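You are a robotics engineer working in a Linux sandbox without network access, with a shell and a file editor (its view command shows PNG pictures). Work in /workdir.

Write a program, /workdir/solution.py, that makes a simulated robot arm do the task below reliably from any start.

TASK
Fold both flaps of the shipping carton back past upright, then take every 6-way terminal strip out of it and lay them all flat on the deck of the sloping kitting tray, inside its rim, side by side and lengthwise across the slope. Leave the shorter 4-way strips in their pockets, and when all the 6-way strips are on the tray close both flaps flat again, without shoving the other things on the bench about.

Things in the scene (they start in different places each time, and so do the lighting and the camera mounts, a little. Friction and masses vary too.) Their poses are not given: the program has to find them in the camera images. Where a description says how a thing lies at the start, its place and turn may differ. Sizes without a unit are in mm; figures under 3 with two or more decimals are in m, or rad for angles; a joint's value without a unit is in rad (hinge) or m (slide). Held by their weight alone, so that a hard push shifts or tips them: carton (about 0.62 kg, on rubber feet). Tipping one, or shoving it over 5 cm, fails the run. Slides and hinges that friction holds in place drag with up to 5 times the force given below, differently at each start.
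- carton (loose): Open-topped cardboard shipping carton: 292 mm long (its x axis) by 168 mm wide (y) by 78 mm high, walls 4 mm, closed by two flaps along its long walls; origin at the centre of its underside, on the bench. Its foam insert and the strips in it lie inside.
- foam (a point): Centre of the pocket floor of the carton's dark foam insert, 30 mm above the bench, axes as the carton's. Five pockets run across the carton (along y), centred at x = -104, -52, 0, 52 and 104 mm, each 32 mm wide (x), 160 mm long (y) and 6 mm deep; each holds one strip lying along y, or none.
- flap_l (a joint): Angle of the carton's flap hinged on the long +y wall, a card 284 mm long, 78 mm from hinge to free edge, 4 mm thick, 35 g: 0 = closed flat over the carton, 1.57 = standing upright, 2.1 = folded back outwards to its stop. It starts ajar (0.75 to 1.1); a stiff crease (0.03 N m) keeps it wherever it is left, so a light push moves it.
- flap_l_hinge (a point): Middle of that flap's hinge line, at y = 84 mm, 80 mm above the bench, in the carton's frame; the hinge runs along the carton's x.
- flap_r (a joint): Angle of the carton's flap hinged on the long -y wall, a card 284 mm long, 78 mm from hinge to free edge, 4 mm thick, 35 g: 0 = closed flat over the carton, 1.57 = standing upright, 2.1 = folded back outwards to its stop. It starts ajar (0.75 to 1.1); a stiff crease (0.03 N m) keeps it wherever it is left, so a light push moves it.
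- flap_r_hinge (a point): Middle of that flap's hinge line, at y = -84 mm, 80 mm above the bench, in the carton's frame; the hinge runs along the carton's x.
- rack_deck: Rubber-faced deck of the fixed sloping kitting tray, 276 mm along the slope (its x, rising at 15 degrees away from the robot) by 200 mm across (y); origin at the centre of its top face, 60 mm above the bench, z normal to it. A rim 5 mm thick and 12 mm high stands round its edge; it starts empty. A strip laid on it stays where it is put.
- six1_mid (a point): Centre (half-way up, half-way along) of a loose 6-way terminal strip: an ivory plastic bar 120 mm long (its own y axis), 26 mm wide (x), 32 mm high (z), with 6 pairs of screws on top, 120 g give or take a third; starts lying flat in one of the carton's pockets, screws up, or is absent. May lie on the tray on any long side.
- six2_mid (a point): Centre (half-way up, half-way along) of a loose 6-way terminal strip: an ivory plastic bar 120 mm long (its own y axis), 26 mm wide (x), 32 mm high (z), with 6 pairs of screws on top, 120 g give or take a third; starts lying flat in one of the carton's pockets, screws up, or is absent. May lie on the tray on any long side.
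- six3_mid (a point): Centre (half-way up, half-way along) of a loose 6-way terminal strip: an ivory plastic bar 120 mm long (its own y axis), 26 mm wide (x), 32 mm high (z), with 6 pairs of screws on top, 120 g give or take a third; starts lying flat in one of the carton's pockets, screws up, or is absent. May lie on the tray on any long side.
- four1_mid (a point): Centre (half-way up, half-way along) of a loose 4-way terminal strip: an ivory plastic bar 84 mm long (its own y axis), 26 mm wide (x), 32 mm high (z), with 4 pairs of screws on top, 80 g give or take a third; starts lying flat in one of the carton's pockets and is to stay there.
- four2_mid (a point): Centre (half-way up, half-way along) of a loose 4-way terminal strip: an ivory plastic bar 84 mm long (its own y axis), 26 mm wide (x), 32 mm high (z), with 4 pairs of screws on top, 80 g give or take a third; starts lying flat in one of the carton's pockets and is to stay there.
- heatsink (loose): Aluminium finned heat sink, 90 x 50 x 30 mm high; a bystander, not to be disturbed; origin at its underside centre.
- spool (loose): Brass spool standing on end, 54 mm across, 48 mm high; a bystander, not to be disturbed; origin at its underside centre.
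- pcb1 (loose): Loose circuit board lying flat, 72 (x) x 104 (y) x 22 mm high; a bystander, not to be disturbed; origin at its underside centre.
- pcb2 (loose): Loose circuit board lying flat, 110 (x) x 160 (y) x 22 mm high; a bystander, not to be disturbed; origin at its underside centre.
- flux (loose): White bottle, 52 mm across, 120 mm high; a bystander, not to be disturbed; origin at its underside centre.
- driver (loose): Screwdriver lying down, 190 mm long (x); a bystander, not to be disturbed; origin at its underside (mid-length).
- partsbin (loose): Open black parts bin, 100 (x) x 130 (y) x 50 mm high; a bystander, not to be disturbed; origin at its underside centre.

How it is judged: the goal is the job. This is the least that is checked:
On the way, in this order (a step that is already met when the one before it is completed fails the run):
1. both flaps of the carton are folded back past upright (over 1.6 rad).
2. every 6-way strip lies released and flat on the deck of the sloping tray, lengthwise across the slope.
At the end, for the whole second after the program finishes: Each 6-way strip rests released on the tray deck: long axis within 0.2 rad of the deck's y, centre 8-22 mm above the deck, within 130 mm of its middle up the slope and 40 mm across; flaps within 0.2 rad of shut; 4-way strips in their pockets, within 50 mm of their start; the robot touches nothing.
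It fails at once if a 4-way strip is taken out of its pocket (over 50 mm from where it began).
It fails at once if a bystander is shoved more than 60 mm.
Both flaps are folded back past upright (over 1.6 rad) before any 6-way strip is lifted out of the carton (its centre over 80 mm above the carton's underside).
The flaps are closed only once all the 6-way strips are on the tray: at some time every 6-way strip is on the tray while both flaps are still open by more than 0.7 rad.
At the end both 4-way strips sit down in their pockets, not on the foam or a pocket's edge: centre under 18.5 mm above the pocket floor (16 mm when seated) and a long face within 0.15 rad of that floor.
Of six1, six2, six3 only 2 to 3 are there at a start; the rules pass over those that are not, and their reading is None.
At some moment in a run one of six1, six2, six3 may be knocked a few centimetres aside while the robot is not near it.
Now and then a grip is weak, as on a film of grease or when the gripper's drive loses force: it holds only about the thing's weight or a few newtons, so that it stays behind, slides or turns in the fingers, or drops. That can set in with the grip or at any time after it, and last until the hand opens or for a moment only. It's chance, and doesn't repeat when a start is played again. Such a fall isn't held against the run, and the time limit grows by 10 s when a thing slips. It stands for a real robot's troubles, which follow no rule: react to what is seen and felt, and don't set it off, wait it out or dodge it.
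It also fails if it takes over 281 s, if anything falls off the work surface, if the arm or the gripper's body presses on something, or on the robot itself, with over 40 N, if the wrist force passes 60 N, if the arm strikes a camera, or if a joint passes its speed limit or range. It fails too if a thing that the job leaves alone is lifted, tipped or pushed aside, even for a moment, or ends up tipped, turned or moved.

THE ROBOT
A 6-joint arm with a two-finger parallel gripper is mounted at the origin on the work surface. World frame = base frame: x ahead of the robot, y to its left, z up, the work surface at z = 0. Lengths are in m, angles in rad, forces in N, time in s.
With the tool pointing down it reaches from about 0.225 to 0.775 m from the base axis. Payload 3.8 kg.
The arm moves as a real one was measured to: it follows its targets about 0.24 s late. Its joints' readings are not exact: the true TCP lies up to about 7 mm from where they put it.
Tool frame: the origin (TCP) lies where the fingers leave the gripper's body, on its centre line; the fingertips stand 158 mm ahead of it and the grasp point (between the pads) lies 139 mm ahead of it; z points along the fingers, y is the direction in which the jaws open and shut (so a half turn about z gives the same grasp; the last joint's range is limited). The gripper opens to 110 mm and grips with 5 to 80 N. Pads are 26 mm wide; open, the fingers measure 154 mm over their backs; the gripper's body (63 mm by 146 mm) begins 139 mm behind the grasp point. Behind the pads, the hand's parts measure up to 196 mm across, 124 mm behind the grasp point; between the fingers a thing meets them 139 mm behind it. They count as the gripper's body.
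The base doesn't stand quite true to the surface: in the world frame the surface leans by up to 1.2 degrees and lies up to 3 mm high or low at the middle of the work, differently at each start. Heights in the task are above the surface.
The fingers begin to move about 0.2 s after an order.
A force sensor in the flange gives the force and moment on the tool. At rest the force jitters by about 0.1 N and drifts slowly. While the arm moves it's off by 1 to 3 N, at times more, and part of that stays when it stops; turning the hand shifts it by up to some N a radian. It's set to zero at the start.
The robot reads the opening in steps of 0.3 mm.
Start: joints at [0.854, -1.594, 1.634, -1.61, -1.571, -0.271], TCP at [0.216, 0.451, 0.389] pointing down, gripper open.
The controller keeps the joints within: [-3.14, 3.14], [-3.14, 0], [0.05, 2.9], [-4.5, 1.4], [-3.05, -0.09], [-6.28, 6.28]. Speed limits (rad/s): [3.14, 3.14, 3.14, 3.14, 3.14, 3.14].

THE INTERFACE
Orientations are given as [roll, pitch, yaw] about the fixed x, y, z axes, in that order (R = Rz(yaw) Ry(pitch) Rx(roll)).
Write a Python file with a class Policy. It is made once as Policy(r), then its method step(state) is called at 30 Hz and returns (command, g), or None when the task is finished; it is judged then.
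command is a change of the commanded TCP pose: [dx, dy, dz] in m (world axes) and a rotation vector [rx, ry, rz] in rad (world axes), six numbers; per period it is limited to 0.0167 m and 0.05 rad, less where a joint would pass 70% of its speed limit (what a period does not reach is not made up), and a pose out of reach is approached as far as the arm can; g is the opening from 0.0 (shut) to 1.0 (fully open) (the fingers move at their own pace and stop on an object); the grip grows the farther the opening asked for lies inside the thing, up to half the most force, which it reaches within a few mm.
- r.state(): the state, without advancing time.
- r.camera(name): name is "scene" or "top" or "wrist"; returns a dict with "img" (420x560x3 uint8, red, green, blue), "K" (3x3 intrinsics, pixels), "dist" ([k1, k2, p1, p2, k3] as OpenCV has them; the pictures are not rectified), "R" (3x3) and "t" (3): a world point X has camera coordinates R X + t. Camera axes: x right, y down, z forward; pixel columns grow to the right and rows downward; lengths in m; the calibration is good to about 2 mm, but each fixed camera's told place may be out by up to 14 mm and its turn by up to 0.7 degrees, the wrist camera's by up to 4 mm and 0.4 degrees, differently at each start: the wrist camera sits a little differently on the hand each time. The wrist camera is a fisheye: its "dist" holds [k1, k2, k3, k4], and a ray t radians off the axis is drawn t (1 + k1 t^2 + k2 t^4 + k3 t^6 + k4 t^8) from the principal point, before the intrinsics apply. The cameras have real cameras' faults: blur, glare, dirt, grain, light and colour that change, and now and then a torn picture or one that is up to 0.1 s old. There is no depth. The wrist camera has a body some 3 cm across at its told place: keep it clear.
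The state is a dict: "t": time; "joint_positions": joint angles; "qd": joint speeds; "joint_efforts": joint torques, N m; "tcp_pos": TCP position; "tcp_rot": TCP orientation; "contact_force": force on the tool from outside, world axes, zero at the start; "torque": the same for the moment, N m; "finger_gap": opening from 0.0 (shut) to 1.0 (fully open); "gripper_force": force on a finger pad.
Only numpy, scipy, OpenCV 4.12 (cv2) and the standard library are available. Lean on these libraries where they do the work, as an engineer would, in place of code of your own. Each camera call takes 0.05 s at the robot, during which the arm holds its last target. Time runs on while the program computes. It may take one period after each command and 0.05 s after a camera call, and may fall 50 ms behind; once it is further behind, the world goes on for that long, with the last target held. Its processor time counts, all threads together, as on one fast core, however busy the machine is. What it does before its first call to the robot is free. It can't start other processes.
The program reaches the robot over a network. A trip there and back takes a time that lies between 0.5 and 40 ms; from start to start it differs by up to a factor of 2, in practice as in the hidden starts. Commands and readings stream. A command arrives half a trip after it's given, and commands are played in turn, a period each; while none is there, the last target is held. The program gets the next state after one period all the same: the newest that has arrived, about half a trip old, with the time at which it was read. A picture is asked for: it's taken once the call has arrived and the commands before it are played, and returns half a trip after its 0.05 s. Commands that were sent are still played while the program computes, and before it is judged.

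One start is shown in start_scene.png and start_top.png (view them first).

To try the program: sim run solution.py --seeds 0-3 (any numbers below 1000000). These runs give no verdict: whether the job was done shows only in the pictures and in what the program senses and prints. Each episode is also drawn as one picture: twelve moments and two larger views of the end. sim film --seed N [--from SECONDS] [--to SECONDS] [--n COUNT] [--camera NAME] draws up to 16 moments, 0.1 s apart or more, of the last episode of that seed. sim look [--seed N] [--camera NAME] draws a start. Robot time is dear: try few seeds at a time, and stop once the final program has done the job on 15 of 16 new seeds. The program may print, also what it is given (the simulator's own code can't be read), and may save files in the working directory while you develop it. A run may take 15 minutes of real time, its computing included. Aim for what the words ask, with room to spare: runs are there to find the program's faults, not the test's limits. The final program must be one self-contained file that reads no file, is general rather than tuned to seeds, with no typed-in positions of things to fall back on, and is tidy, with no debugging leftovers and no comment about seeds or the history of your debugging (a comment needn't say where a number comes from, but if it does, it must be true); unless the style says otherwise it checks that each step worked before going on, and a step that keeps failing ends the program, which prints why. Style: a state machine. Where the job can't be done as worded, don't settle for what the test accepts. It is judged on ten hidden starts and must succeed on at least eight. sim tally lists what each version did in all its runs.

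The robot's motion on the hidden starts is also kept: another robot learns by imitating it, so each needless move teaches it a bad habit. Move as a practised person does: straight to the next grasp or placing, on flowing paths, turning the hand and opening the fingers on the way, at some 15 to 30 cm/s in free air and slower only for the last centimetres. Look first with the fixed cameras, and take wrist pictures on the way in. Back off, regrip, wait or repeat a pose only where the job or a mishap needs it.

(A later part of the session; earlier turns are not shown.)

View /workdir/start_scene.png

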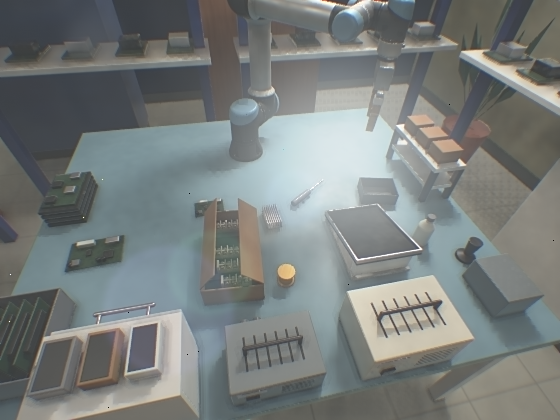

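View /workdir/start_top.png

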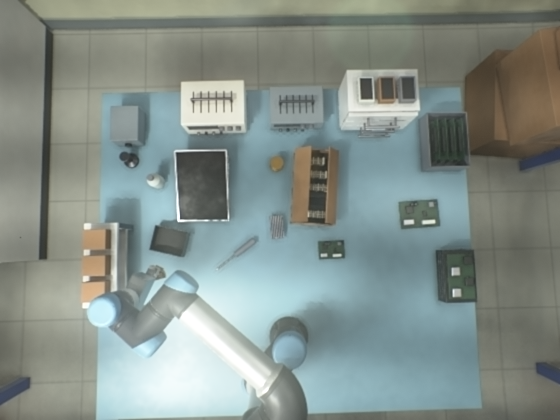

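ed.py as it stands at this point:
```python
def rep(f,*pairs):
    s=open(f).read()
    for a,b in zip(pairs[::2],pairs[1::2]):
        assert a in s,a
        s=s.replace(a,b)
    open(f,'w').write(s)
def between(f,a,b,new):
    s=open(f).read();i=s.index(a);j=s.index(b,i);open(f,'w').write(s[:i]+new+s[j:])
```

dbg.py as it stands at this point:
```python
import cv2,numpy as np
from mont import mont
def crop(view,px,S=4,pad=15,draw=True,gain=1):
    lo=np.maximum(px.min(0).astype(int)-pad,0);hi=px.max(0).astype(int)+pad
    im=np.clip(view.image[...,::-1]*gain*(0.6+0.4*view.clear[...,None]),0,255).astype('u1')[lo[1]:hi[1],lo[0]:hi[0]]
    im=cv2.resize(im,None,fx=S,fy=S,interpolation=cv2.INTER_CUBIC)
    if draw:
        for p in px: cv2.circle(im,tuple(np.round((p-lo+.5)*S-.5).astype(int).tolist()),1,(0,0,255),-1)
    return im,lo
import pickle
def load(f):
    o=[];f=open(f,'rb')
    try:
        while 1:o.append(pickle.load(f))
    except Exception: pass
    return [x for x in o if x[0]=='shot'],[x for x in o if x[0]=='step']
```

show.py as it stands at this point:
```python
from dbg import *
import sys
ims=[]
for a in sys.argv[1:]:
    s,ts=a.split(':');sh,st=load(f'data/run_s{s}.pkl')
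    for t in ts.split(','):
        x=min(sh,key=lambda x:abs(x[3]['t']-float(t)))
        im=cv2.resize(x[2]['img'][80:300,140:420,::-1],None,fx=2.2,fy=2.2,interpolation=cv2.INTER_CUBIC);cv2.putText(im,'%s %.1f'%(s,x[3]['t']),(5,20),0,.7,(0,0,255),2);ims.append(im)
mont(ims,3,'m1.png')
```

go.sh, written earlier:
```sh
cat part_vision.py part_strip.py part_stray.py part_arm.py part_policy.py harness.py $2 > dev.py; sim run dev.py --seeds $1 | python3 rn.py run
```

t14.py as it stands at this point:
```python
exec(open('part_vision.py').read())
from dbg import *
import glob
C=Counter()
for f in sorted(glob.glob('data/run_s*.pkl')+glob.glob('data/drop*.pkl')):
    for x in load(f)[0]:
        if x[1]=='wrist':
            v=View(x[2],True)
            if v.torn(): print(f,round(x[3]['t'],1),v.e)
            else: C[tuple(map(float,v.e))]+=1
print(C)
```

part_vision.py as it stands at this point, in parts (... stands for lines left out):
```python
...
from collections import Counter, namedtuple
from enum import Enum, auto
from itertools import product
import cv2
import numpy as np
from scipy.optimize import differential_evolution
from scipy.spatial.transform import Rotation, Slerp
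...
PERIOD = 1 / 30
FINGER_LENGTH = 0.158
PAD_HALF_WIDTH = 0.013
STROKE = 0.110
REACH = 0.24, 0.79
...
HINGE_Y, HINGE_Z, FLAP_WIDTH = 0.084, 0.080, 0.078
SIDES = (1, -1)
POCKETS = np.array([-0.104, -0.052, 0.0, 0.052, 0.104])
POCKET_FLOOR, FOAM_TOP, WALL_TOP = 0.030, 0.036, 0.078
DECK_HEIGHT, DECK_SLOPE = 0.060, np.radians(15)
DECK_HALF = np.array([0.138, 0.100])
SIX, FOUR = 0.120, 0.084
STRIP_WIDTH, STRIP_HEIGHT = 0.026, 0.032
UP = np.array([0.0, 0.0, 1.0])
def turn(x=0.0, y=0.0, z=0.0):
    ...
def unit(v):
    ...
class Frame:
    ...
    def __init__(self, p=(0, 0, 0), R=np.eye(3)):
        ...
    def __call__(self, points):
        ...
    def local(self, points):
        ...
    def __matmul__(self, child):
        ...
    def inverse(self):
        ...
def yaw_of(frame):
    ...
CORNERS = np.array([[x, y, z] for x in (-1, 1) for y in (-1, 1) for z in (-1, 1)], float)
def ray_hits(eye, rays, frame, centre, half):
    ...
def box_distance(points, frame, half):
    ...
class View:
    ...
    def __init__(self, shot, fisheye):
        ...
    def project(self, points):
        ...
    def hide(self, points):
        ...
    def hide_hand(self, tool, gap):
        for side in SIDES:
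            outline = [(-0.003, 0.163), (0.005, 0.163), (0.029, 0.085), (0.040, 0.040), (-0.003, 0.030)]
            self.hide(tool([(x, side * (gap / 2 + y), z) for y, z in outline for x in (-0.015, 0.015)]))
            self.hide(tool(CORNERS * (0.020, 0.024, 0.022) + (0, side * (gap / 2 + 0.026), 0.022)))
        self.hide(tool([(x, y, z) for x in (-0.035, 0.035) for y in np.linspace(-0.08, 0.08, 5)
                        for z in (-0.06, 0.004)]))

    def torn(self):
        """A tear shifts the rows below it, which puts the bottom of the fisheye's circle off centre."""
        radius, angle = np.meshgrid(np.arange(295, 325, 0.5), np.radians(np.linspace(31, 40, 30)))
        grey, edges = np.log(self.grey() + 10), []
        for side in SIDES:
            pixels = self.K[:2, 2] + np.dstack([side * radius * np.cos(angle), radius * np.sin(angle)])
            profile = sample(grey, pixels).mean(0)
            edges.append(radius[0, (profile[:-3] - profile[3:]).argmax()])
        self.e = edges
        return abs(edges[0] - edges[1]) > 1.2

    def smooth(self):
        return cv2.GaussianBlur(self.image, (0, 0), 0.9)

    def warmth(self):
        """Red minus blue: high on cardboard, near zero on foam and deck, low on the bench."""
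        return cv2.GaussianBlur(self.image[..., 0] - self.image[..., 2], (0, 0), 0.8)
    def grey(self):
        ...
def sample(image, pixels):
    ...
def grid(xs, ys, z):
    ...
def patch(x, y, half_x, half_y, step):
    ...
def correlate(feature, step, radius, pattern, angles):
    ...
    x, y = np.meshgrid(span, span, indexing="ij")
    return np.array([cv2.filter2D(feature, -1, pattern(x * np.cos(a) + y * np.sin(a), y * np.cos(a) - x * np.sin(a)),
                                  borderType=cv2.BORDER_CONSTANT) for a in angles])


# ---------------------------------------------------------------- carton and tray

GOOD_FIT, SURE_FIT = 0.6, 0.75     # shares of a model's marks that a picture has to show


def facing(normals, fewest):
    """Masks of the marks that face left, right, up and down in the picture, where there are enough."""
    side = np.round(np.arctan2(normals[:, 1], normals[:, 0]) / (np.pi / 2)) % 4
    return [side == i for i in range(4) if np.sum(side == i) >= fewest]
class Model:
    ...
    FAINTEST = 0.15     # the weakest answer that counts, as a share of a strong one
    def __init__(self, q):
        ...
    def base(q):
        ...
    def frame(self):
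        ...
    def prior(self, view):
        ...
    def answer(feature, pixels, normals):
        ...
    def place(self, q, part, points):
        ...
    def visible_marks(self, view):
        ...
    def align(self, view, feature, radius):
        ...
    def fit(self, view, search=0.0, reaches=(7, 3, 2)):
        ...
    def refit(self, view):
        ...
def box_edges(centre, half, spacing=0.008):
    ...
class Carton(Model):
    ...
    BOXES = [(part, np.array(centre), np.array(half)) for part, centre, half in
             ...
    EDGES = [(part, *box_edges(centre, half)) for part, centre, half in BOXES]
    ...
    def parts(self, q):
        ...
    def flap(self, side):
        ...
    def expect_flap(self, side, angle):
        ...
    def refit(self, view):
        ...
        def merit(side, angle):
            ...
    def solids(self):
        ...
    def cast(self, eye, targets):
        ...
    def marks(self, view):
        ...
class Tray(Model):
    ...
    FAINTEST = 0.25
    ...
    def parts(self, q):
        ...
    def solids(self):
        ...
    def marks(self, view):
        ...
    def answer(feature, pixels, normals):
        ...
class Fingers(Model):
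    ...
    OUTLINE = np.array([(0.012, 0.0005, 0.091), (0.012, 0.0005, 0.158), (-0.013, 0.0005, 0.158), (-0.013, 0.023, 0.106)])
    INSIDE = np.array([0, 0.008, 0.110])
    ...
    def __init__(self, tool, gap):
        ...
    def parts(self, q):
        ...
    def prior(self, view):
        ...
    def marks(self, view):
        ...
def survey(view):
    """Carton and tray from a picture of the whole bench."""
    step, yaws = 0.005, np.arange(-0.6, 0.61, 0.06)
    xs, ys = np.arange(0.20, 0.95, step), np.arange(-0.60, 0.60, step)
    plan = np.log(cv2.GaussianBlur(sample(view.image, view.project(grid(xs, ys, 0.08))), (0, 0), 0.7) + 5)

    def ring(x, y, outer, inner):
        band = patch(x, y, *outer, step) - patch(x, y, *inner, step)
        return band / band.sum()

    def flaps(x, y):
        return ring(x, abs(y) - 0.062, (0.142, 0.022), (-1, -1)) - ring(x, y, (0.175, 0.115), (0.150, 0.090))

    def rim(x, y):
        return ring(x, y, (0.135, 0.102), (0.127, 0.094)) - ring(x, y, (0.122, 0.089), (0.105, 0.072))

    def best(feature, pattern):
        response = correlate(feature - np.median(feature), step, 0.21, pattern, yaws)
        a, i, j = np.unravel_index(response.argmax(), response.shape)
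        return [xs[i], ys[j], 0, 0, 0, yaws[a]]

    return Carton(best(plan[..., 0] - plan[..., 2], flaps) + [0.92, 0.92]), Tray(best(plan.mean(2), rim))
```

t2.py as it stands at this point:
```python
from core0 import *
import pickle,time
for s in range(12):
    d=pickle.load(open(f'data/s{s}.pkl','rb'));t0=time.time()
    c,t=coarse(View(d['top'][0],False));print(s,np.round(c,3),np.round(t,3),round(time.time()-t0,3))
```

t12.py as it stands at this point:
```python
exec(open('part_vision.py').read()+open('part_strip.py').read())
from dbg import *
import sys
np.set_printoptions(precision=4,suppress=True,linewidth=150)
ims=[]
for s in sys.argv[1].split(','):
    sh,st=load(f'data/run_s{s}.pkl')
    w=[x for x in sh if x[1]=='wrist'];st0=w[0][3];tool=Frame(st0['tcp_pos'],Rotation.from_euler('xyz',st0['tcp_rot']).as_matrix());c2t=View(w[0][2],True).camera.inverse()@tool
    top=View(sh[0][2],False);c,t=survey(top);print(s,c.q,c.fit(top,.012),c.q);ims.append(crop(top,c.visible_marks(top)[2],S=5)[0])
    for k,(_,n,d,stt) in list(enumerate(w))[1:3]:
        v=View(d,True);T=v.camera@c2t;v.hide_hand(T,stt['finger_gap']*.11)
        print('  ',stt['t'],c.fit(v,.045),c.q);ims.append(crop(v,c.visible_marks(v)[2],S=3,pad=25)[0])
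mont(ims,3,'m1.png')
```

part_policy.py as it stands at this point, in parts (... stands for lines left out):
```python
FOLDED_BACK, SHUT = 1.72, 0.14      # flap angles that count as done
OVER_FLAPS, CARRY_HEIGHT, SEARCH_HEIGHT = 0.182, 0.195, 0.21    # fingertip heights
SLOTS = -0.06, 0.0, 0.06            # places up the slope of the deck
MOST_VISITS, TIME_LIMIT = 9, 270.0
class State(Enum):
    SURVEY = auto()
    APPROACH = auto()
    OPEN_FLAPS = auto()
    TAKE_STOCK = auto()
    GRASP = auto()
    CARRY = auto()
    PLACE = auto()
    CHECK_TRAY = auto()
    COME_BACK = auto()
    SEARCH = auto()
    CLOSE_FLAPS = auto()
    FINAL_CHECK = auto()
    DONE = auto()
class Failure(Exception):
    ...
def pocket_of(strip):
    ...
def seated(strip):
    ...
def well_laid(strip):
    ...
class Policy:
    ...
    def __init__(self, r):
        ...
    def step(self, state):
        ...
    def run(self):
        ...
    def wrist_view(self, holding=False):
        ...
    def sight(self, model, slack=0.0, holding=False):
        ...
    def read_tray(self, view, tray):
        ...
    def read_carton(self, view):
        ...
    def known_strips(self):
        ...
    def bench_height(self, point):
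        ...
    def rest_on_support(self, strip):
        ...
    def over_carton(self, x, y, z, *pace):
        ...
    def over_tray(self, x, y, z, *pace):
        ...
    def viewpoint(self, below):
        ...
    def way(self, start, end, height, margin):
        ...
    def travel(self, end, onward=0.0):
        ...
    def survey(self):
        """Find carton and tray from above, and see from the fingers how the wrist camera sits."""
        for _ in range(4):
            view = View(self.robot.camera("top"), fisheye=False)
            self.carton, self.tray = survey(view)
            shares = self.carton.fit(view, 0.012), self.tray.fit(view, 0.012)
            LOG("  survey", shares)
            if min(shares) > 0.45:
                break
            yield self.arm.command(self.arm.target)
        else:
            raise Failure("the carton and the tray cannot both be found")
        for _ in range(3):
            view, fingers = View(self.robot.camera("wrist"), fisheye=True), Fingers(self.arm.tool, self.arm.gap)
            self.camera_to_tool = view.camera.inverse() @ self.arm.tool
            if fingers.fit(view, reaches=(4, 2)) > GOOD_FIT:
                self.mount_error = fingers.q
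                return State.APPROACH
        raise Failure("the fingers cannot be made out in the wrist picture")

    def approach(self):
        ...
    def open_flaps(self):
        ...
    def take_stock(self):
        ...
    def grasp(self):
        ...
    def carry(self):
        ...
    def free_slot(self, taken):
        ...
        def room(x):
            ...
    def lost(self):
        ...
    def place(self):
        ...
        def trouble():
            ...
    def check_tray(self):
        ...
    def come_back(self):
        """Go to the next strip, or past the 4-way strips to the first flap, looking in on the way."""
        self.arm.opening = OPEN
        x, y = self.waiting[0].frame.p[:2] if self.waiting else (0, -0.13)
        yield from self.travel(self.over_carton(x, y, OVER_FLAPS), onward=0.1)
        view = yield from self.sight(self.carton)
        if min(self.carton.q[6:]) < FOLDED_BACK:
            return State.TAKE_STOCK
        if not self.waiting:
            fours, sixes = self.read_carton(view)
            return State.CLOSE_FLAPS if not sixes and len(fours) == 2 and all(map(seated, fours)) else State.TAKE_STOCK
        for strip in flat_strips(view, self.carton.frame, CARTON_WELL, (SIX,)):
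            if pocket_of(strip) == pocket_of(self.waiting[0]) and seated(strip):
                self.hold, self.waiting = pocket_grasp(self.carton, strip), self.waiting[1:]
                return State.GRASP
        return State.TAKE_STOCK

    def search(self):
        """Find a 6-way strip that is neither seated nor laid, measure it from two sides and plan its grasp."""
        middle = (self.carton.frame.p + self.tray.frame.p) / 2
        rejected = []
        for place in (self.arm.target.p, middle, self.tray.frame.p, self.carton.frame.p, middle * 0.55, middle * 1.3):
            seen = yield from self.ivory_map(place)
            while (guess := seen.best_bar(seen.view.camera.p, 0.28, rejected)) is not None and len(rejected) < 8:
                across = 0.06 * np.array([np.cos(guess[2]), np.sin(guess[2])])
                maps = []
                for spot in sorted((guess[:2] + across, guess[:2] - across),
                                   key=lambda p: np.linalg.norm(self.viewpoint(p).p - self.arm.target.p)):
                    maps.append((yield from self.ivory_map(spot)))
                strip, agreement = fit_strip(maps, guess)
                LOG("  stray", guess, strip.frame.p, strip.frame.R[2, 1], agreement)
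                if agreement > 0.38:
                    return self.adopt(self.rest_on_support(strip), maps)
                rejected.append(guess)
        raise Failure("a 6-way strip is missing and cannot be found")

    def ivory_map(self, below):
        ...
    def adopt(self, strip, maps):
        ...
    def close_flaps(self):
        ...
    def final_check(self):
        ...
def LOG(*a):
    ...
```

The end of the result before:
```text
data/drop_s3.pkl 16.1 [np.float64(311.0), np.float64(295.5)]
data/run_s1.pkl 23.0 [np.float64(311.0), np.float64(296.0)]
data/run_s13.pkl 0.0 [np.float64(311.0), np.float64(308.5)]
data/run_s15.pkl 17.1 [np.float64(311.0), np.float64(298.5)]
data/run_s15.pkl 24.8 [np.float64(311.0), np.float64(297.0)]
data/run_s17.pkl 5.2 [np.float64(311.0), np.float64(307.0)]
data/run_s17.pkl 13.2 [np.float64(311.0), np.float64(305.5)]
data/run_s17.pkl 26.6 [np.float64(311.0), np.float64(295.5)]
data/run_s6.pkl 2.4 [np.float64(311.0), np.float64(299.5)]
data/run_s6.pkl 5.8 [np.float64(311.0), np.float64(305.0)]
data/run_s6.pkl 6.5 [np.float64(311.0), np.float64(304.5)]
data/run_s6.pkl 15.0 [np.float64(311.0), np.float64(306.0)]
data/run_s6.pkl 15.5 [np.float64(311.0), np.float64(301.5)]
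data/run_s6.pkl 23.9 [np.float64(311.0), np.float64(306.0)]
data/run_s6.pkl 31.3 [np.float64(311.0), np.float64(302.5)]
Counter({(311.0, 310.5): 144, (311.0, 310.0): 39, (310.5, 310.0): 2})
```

```bash
cd /workdir; python3 - <<'E'
from ed import *
between('part_vision.py','    def torn(self)','    def smooth','''    def hand_column(self):
        """The column about which the gripper's body is symmetric. A tear in a wrist picture moves it."""
        rows = cv2.GaussianBlur(np.log(self.image[295:370, 60:500] + 10), (0, 0), 1.0)
        dx, dy = (cv2.Sobel(rows, -1, *order) for order in ((1, 0), (0, 1)))
        slant = np.sum(dx * dy, 2) / (np.sum(dx * dx + dy * dy, 2) + 0.03)
        left, right = slant[:, :140].clip(0), np.ascontiguousarray(-slant[:, :-141:-1]).clip(0)
        match = cv2.matchTemplate(np.pad(right, ((0, 0), (40, 40))), left, cv2.TM_CCORR)[0]
        return (self.image.shape[1] - 1 - (match.argmax() - 40)) / 2

''')
E
cat > t14.py <<'E'
exec(open('part_vision.py').read())
from dbg import *
import glob,time
for f in sorted(glob.glob('data/run_s*.pkl')+glob.glob('data/drop*.pkl')):
    o=[]
    for x in load(f)[0]:
        if x[1]=='wrist':
            v=View(x[2],True);t0=time.time();o.append(v.hand_column());dt=time.time()-t0
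    print(f[5:-4],np.median(o),*(np.array(o)-np.median(o)))
print(dt)
E
python3 t14.py
```

```text
drop_s0 283.0 -0.5 -0.5 0.0 0.0 0.0 0.0 0.0 0.0 0.0
drop_s11 280.0 -0.5 0.0 0.0 0.0 0.0 0.0 0.0 -0.5 0.0
drop_s3 277.0 3.0 0.0 -4.5 1.0 2.0 -4.5 0.0 0.5 -0.5
drop_s8 275.0 0.0 0.0 0.0 0.0 0.0 -1.5 0.0 0.5 0.0
drop_s9 281.5 0.0 -6.5 0.0 0.5 0.0 -1.5 -11.0 0.5 -6.5
run_s1 274.5 0.0 0.0 -3.5 0.0 0.0 0.0 0.0 -0.5 -12.5 0.5
run_s12 279.0 0.0 0.0 0.0 0.0
run_s13 282.0 0.0 -0.5 -1.0 0.0 0.0 -0.5 0.0 0.0 -0.5 0.0 0.0 -0.5 -0.5
run_s14 281.0 0.5 0.5 -17.0 0.0 0.0 0.0 -6.0 0.0 0.0 0.0 0.0 0.0 -8.0 -7.5
run_s15 273.0 0.0 0.0 -0.5 0.0 0.0 -0.5 0.0 0.0 0.0 0.0 0.0 -0.5 0.0
run_s16 277.5 -0.5 0.0 0.0 0.0 -0.5 -0.5 -0.5 0.0 0.0 0.0 0.0
run_s17 276.5 -0.5 0.0 0.0 0.5 0.0 0.0 0.0 0.0 0.0 0.0 0.0 0.0 0.0
run_s18 279.5 0.0 0.0 0.0 0.0 0.0 0.0
run_s19 274.5 0.0 0.0 0.0 0.5 0.5 0.5 0.0 0.0 0.0 0.0 0.0
run_s2 279.0 0.0 -18.0 0.5 0.0 0.0 0.0 0.0 0.5 0.0 0.0 -0.5 0.0
run_s3 279.5 0.5 -2.0 -8.0 0.0 0.5 0.5 -4.0 0.5 0.0 0.0 -6.0 -4.0
run_s4 280.0 0.0 -0.5 0.0 0.0 0.0 0.0 0.0 0.0 0.0 0.0 0.5 -0.5 0.0
run_s5 280.5 -0.5 -0.5 0.0 0.0 0.0 0.0 0.0 0.0 0.0 0.0 -0.5
run_s6 282.0 0.0 0.5 0.0 0.5 0.0 0.0 0.0 0.5 0.0 0.0 0.0 0.5
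0.0021293163299560547
```

```bash
cd /workdir; python3 - <<'E'
from dbg import *
def g(s,t,n='wrist'):
    return min([x for x in load(f'data/run_s{s}.pkl')[0] if x[1]==n],key=lambda x:abs(x[3]['t']-t))[2]['img'][...,::-1]
mont([cv2.resize(i,None,fx=1.7,fy=1.7,interpolation=cv2.INTER_CUBIC) for i in (g(19,9.6),g(19,11.5),g(14,0,'top'),g(6,13.9))],2,'m1.png')
E
```

View /workdir/m1.png

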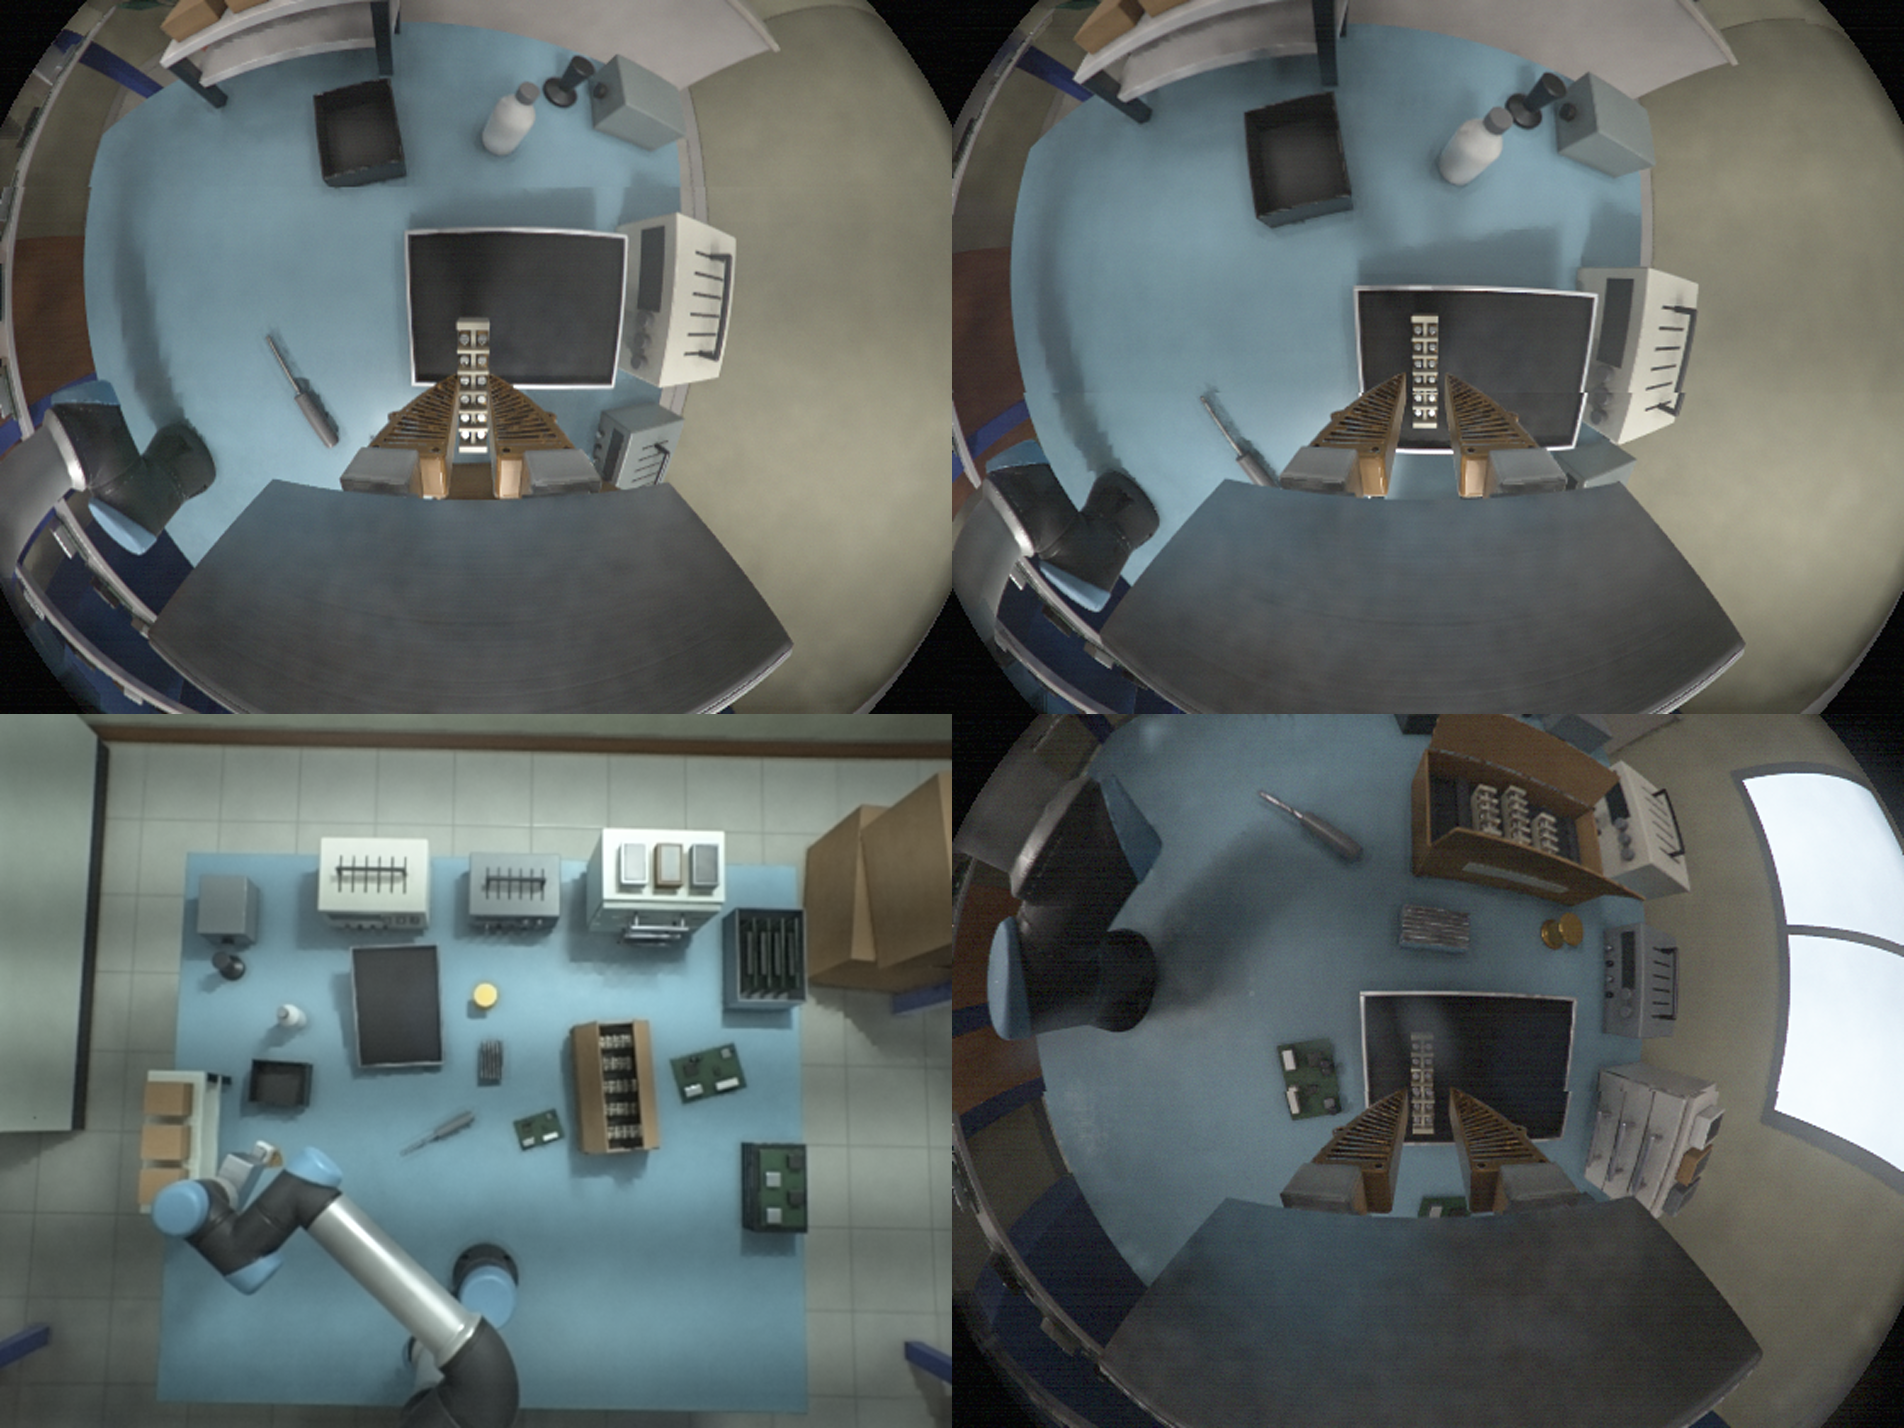

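```bash
cd /workdir; python3 - <<'E'
from ed import *
between('part_vision.py','    def hand_column(self)','    def smooth','')
E
mkdir -p looks; for s in $(seq 100 179); do f=$(sim look --seed $s --camera top | sed 's/picture: //'); cp $f looks/$s.png; done
cat > t15.py <<'E'
exec(open('part_vision.py').read())
from dbg import *
import glob
np.set_printoptions(precision=3,suppress=True,linewidth=170)
cal=[pickle.load(open(f'data/s{s}.pkl','rb'))['top'][0] for s in range(12)]
P=np.mean([-c['R'].T@c['t'] for c in cal],0);R=Rotation.from_matrix([c['R'] for c in cal]).mean().as_matrix()
S=[(f,dict(cal[0],R=R,t=-R@P,img=cv2.imread(f)[...,::-1])) for f in sorted(glob.glob('looks/*.png'))]
S+=[(f,[x for x in load(f)[0] if x[1]=='top'][0][2]) for f in sorted(glob.glob('data/run_s*.pkl'))]
ims=[];Q=[];A=[]
for f,d in S:
    v=View(d,False);c,t=survey(v);a,b=c.fit(v,.012),t.fit(v,.012);Q.append(np.r_[c.q[[0,1,5]],t.q[[0,1,5]],abs(c.q[1]-t.q[1])]);A.append((a,b))
    if min(a,b)<.55:
        print(f,round(a,2),round(b,2),c.q,t.q);im=cv2.resize(d['img'][60:300,120:460,::-1],None,fx=1.8,fy=1.8)
        for m in (c,t):
            for p in m.visible_marks(v)[2]: cv2.circle(im,tuple(((p-(120,60)+.5)*1.8).astype(int).tolist()),1,(0,0,255))
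        ims.append(im)
print(np.min(Q,0),np.max(Q,0),np.percentile(A,[0,5,20,50],axis=0).T)
if ims: mont(ims[:9],3,'m1.png')
E
python3 t15.py
```

View /workdir/m1.png

```text
looks/114.png 0.53 1.0 [ 0.499 -0.249  0.    -0.     0.005  0.033  0.86   0.766] [ 0.509  0.079  0.001  0.002  0.006 -0.01 ]
looks/115.png 0.49 1.0 [ 0.579 -0.293  0.    -0.002  0.005  0.094  0.837  0.962] [ 0.54   0.172  0.001  0.003  0.007 -0.005]
looks/116.png 0.41 1.0 [0.463 0.326 0.    0.    0.007 0.15  0.948 1.045] [ 0.532 -0.097  0.001 -0.004  0.007  0.04 ]
looks/150.png 0.55 1.0 [ 0.587  0.115  0.     0.001  0.005 -0.053  1.07   1.076] [ 0.464 -0.295  0.001 -0.003  0.005 -0.141]
looks/155.png 0.54 0.95 [ 0.478  0.293  0.    -0.001  0.006  0.026  0.988  0.912] [ 0.524 -0.127  0.001 -0.003  0.004  0.101]
looks/158.png 0.6 0.2 [ 0.511 -0.24   0.    -0.003  0.007  0.026  1.1    1.036] [ 0.533 -0.298 -0.    -0.002 -0.001  0.065]
data/run_s14.pkl 0.78 0.08 [ 0.44  -0.277 -0.    -0.003  0.001  0.092  1.044  0.87 ] [ 0.458 -0.232 -0.     0.001 -0.002  0.167]
[ 0.433 -0.352 -0.122  0.427 -0.334 -0.171  0.045] [0.654 0.354 0.15  0.655 0.331 0.167 0.62 ] [[0.405 0.582 0.676 0.717]
 [0.075 0.9   0.975 1.   ]]
```

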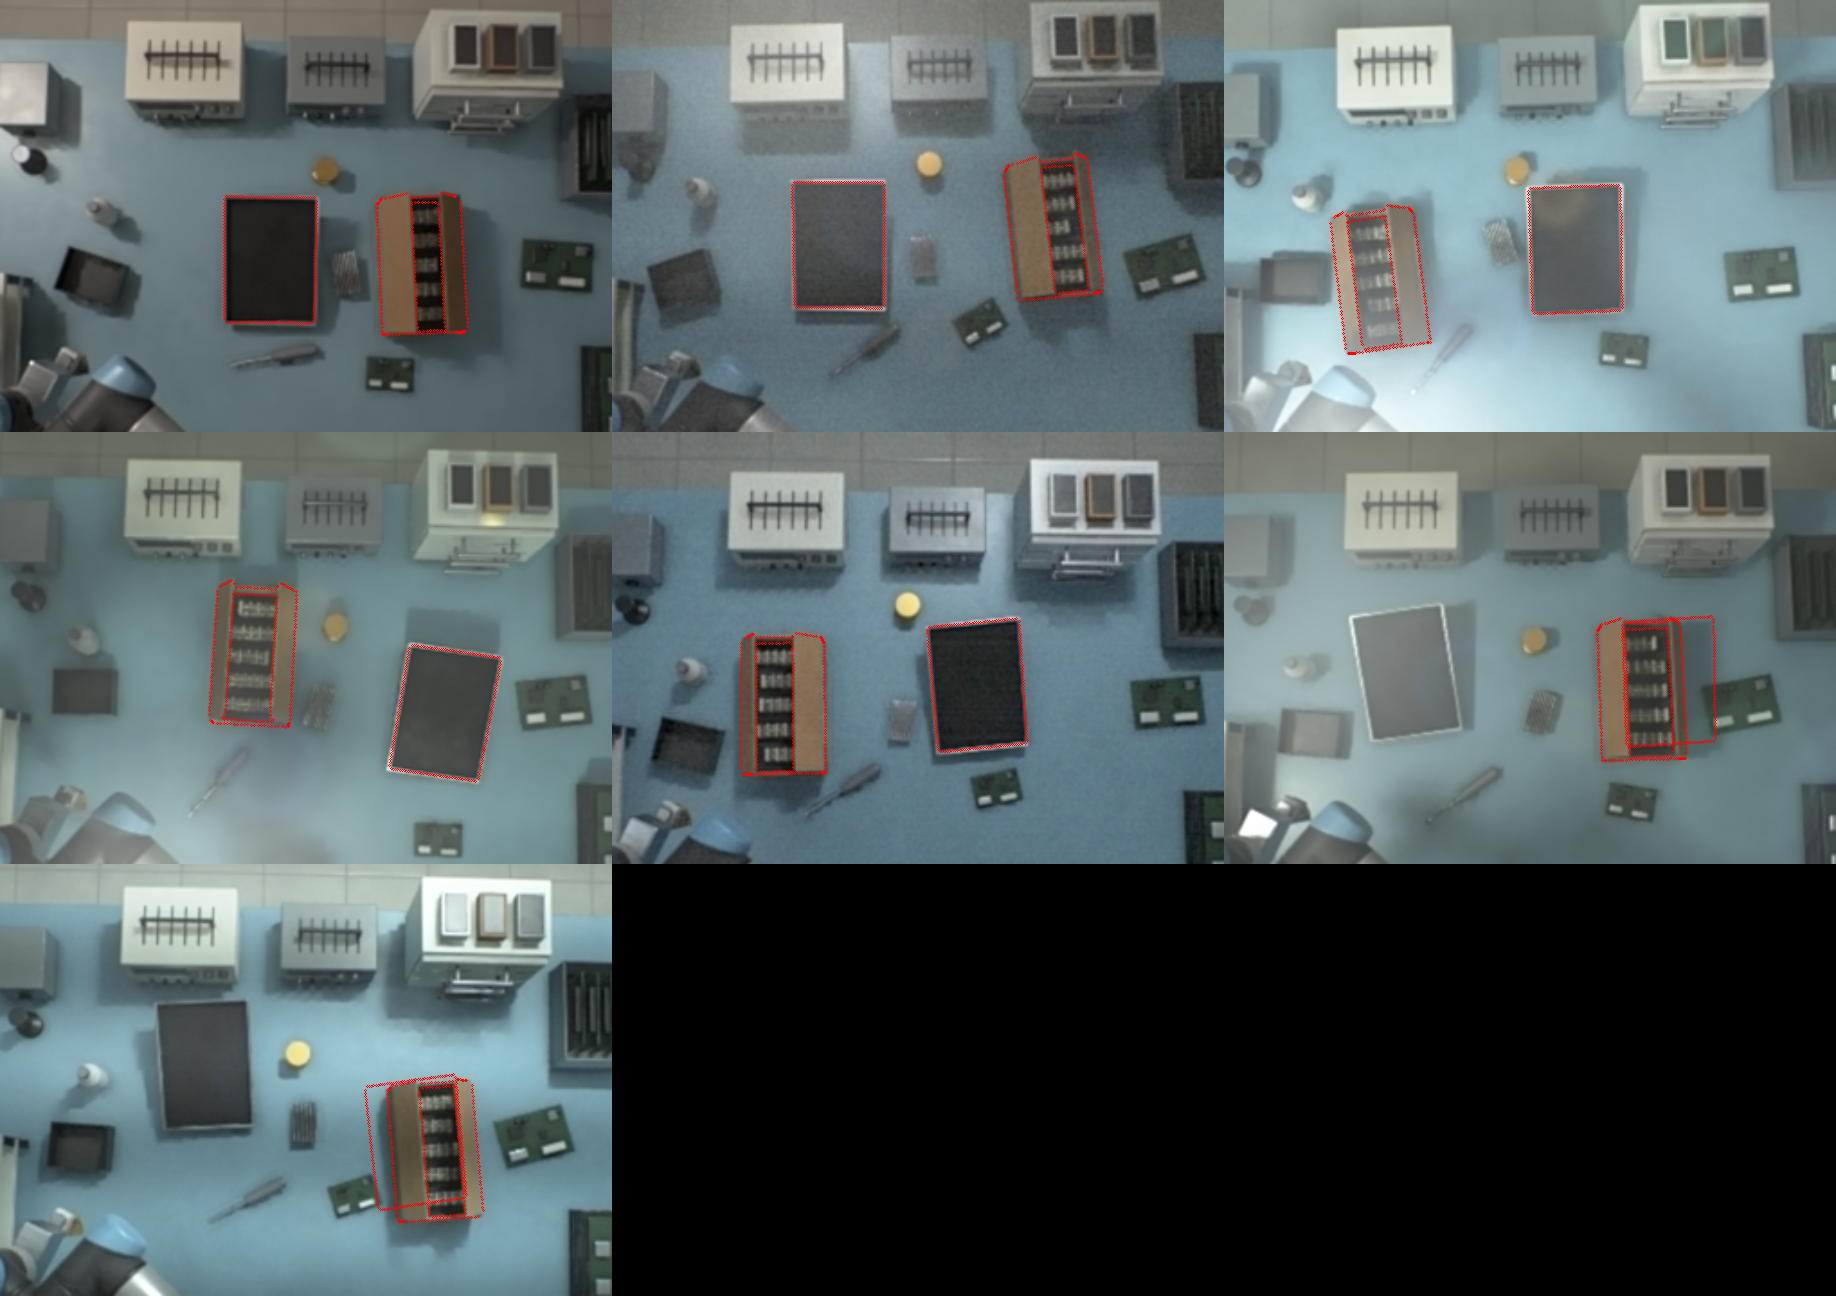

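```bash
cd /workdir; python3 - <<'E'
from ed import *
f='part_vision.py'
s=open(f).read();s=s[:s.index('    def best(feature, pattern):')]+'''    def find(feature, pattern, make, least, elsewhere):
        response = correlate(feature - np.median(feature), step, 0.21, pattern, yaws)
        for _ in range(6):
            for place, radius in elsewhere:
                response[:, np.hypot(xs[:, None] - place[0], ys - place[1]) < radius] = -np.inf
            a, i, j = np.unravel_index(response.argmax(), response.shape)
            model = make([xs[i], ys[j], 0, 0, 0, yaws[a]])
            if model.fit(view, search=0.01) > least:
                return model
            elsewhere = [((xs[i], ys[j]), 0.04)]
        return None

    carton = find(plan[..., 0] - plan[..., 2], flaps, lambda q: Carton(q + [0.92, 0.92]), 0.3, [])
    return carton, carton and find(plan.mean(2), rim, Tray, GOOD_FIT, [(carton.q, 0.17)])
'''
s=s.replace('"""Carton and tray from a picture of the whole bench."""','"""Carton and tray from a picture of the whole bench, None for one that is not found."""').replace("GOOD_FIT, SURE_FIT = 0.6, 0.75","GOOD_FIT, SURE_FIT = 0.5, 0.75")
open(f,'w').write(s)
rep('part_strip.py','DEBUG=[]','''

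def still_there(view, frame, well, strip):
    """Whether what can be seen of a strip in a well shows it where it was."""
    points, evidence = strip_evidence(view, frame, well)
    x, y = np.moveaxis(abs(strip.frame.local(points))[..., :2] - strip.half[:2], -1, 0)

    def mean(region, otherwise):
        values = evidence[region & (evidence != 0)]
        return values.mean() if len(values) >= 12 else otherwise

    DEBUG.append(("still", mean((x < -0.003) & (y < -0.003), -1), mean((x < -0.003) & (abs(y + 0.008) < 0.005), -1), mean((x < 0) & (abs(y - 0.012) < 0.004), -1), mean((abs(x - 0.011) < 0.003) & (y < 0), 1)))
    return (mean((x < -0.003) & (y < -0.003), -1) > 0.6 and mean((x < -0.003) & (abs(y + 0.008) < 0.005), -1) > 0.1
            and mean((x < 0) & (abs(y - 0.012) < 0.004), -1) < -0.1 and mean((abs(x - 0.011) < 0.003) & (y < 0), 1) < -0.4)
DEBUG=[]''')
f='part_policy.py'
between(f,'''            view = View(self.robot.camera("top"), fisheye=False)
            self.carton''','''                break''','''            self.carton, self.tray = survey(View(self.robot.camera("top"), fisheye=False))
            if self.tray:
''')
between(f,'        for strip in flat_strips(view, self.carton.frame, CARTON_WELL, (SIX,)):','    def search','''        if not still_there(view, self.carton.frame, CARTON_WELL, self.waiting[0]):
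            return State.TAKE_STOCK
        self.hold = pocket_grasp(self.carton, self.waiting.pop(0))
        return State.GRASP

''')
E
sed -i 's/a,b=c.fit(v,.012),t.fit(v,.012)/a,b=c.fit(v),t.fit(v)/' t15.py; python3 t15.py; sed -i 's/|r0.00|/|r0.00|still|/' brief.py; bash go.sh 12,14,18,20,21,22,23,24; grep still last.txt | sed 's/np.float32//g' | cut -c1-90
```

```text
looks/114.png 0.5 1.0 [ 0.499 -0.249  0.    -0.001  0.006  0.033  0.861  0.762] [ 0.508  0.079  0.001  0.001  0.006 -0.012]
looks/115.png 0.46 1.0 [ 0.579 -0.293  0.    -0.002  0.004  0.093  0.832  0.965] [ 0.541  0.172  0.001  0.003  0.007 -0.005]
looks/116.png 0.41 1.0 [0.463 0.326 0.    0.    0.007 0.15  0.946 1.047] [ 0.532 -0.097  0.001 -0.004  0.007  0.041]
looks/155.png 0.54 0.95 [ 0.478  0.293  0.    -0.001  0.007  0.03   0.989  0.909] [ 0.524 -0.126  0.001 -0.003  0.004  0.101]
[ 0.433 -0.352 -0.122  0.427 -0.334 -0.171  0.232] [0.654 0.354 0.15  0.655 0.331 0.16  0.62 ] [[0.405 0.567 0.675 0.718]
 [0.875 0.932 0.975 1.   ]]

seed 12: ran (39.11 s, 0.09 s of it whil{'wrist_N': 16.62, 'joint_speed': 0.3}
    SU0.0 AP0.0 OPfla3.5 TAsto6.3 <C 0.96 4> GR6.4 CA8.2 <T 1.00 10> PL11.2 CHtra13.0 CObac13.0 GR15.4 CA16.9 PL19.9 CHtra21.7 CObac21.7 GR24.0 CA25.5 PL28.4 CHtra30.2 CObac30.2 CLfla33.0 FIche37.6 [Done: 3 six-way strips lie on the tray and the carton is closed.]
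seed 14: ran (37.17 s, 0.09 s of it whil{'wrist_N': 17.14, 'joint_speed': 0.33}
    SU0.0 AP0.0 OPfla3.4 TAsto6.0 GR6.1 CA7.9 <T 1.00 5> PL10.6 CHtra12.4 CObac12.4 GR14.5 CA16.0 PL18.7 CHtra20.5 CObac20.5 GR22.5 CA24.0 <T 0.78 1> PL26.7 CHtra28.5 CObac28.5 CLfla31.1 FIche35.7 [Done: 3 six-way strips lie on the tray and the carton is closed.]
seed 18: ran (37.71 s, 0.09 s of it whil{'wrist_N': 7.87, 'joint_speed': 0.28}
    SU0.0 AP0.0 OPfla3.3 TAsto6.0 GR6.1 CA7.9 <T 0.86 8> PL10.4 CHtra12.2 <T 0.70 1> CObac12.2 TAsto14.2 GR15.1 CA16.7 PL19.4 CHtra21.2 CObac21.2 GR23.2 CA24.7 <T 0.50 3> PL27.3 CHtra29.1 CObac29.1 <C 0.77 1> CLfla31.7 FIche36.2 [Done: 3 six-way strips lie on the tray and the carton is closed.]
seed 20: ran (28.95 s, 0.08 s of it whil{'wrist_N': 6.72, 'joint_speed': 0.28}
    SU0.0 AP0.0 OPfla3.5 TAsto6.2 GR6.3 CA8.1 <T 0.00 9> <T 1.00 7> PL10.9 CHtra12.8 CObac12.8 GR14.7 CA16.3 PL18.7 CHtra20.5 CObac20.5 CLfla22.9 FIche27.5 [Done: 2 six-way strips lie on the tray and the carton is closed.]
seed 21: ran (23.8 s, 0.07 s of it while{'wrist_N': 8.09, 'joint_speed': 0.25}
    SU0.0 AP0.0 <C 0.65 22> OPfla2.0 TAsto4.7 GR4.8 CA6.6 PL8.5 CHtra10.3 CObac10.3 GR11.6 CA13.1 PL15.0 CHtra16.9 CObac16.9 CLfla17.7 FIche22.3 [Done: 2 six-way strips lie on the tray and the carton is closed.]
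seed 22: ran (33.83 s, 0.08 s of it whil{'wrist_N': 5.68, 'joint_speed': 0.29}
    SU0.0 AP0.0 OPfla3.0 TAsto5.6 GR5.7 CA7.4 PL9.6 CHtra11.4 CObac11.4 GR13.0 CA14.5 <T 0.78 1> PL16.7 CHtra18.5 CObac18.5 GR20.1 CA21.6 PL23.8 CHtra25.6 CObac25.6 CLfla27.7 FIche32.4 [Done: 3 six-way strips lie on the tray and the carton is closed.]
seed 23: ran (33.73 s, 0.07 s of it whil{'wrist_N': 8.09, 'joint_speed': 0.25}
    SU0.0 AP0.0 OPfla1.8 TAsto4.5 GR4.6 CA6.3 <T 1.00 8> PL8.8 CHtra10.5 <T 1.00 6> CObac10.5 <C 1.00 9> GR12.7 CA14.3 PL16.8 CHtra18.6 CObac18.6 <C 0.55 2> GR20.4 CA21.9 PL24.3 CHtra26.2 CObac26.2 CLfla27.6 FIche32.3 [Done: 3 six-way strips lie on the tray and the carton is closed.]
seed 24: ran (28.48 s, 0.08 s of it whil{'wrist_N': 12.6, 'joint_speed': 0.3}
    SU0.0 AP0.0 OPfla3.0 TAsto5.7 GR5.9 CA7.7 <T 1.00 11> PL10.2 CHtra12.0 CObac12.0 GR13.9 CA15.4 <T 0.24 1> PL18.2 CHtra20.1 CObac20.1 CLfla22.4 FIche27.0 [Done: 2 six-way strips lie on the tray and the carton is closed.]
12 [[5.8, 'OPEN_FLAPS', 11], [8.3, 'CARRY', 8], [29.5, 'PLACE', 20]]
14 [[8.0, 'CARRY', 8], [27.8, 'PLACE', 20]]
18 [[8.0, 'CARRY', 8], [28.5, 'PLACE', 10]]
20 [[8.2, 'CARRY', 10], [10.2, 'CARRY', 9], [18.7, 'PLACE', 9], [20.9, 'COME_BACK', 8]]
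21 [[6.7, 'CARRY', 10]]
22 []
23 [[4.1, 'OPEN_FLAPS', 11], [25.5, 'PLACE', 15]]
24 [[5.3, 'OPEN_FLAPS', 11], [7.7, 'CARRY', 10], [15.4, 'CARRY', 8], [26.5, 'CLOSE_FLAPS', 14]]
         ('still', (0.99999017), (1.0), (-1.0), (-0.97635394))
         ('still', (0.9863211), (0.9908877), (-1.0), (-0.97121114))
         ('still', (0.61229604), (0.35612765), (-1.0), (-0.9973006))
         ('still', (0.70410496), (0.6019479), (-1.0), (-0.97648305))
         ('still', (0.6761779), (-0.0077437167), (0.34557107), (-1.0))
         ('still', (1.0), (1.0), (-1.0), (-1.0))
         ('still', (0.7554264), (0.8463231), -1, (-0.9872933))
         ('still', (1.0), (1.0), (-1.0), (-0.99886024))
         ('still', (1.0), (1.0), (-1.0), (-1.0))
         ('still', (1.0), (1.0), (-0.4286833), (-1.0))
         ('still', (1.0), (1.0), (-0.97387683), (-0.9872946))
         ('still', (0.95016015), (0.7154143), (-1.0), (-0.91319776))
         ('still', (1.0), (1.0), (-1.0), (-1.0))
```

```bash
cd /workdir; cat > weak.py <<'E'
from dbg import *
import sys,glob
for f in (['data/run_s%s.pkl'%s for s in sys.argv[1].split(',')] if sys.argv[1:] else sorted(glob.glob('data/run_s*.pkl'))):
    st=load(f)[1]
    w=[(round(x[1]['t'],2),round(x[1]['gripper_force']),round(x[1]['finger_gap']*110,1)) for x in st if x[4].endswith('CARRY') and x[1]['gripper_force']<36]
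    if w: print(f,len(w),w[:10])
E
python3 weak.py; python3 show.py 18:6.1,14.2,27.3 20:10.6 24:17.9 23:20.4
```

View /workdir/m1.png

```text
data/run_s12.pkl 40 [(18.52, 28, 23.4), (18.56, 22, 23.7), (18.59, 21, 23.7), (18.62, 21, 23.7), (18.66, 21, 24.0), (18.69, 20, 24.0), (18.73, 20, 24.0), (18.76, 20, 24.0), (18.79, 20, 24.0), (18.82, 20, 24.0)]
data/run_s14.pkl 74 [(24.24, 34, 23.0), (24.27, 26, 23.7), (24.31, 24, 23.7), (24.34, 24, 23.7), (24.38, 24, 23.7), (24.41, 24, 23.7), (24.44, 24, 23.7), (24.48, 24, 23.7), (24.51, 24, 23.7), (24.54, 24, 23.7)]
data/run_s20.pkl 56 [(16.86, 22, 23.7), (16.89, 18, 24.3), (16.93, 17, 24.3), (16.96, 17, 24.3), (16.99, 17, 24.3), (17.02, 17, 24.3), (17.06, 17, 24.3), (17.09, 17, 24.3), (17.12, 17, 24.3), (17.16, 17, 24.3)]
data/run_s21.pkl 48 [(6.88, 18, 24.3), (6.92, 12, 24.9), (6.95, 11, 24.9), (6.98, 11, 24.9), (7.02, 11, 24.9), (7.05, 11, 24.9), (7.08, 11, 24.9), (7.12, 11, 24.9), (7.15, 11, 24.9), (7.18, 11, 24.9)]
data/run_s5.pkl 72 [(17.09, 32, 23.4), (17.12, 21, 24.0), (17.16, 19, 24.3), (17.19, 19, 24.3), (17.23, 19, 24.3), (17.26, 19, 24.3), (17.29, 19, 24.3), (17.32, 19, 24.3), (17.36, 19, 24.3), (17.39, 19, 24.3)]
```

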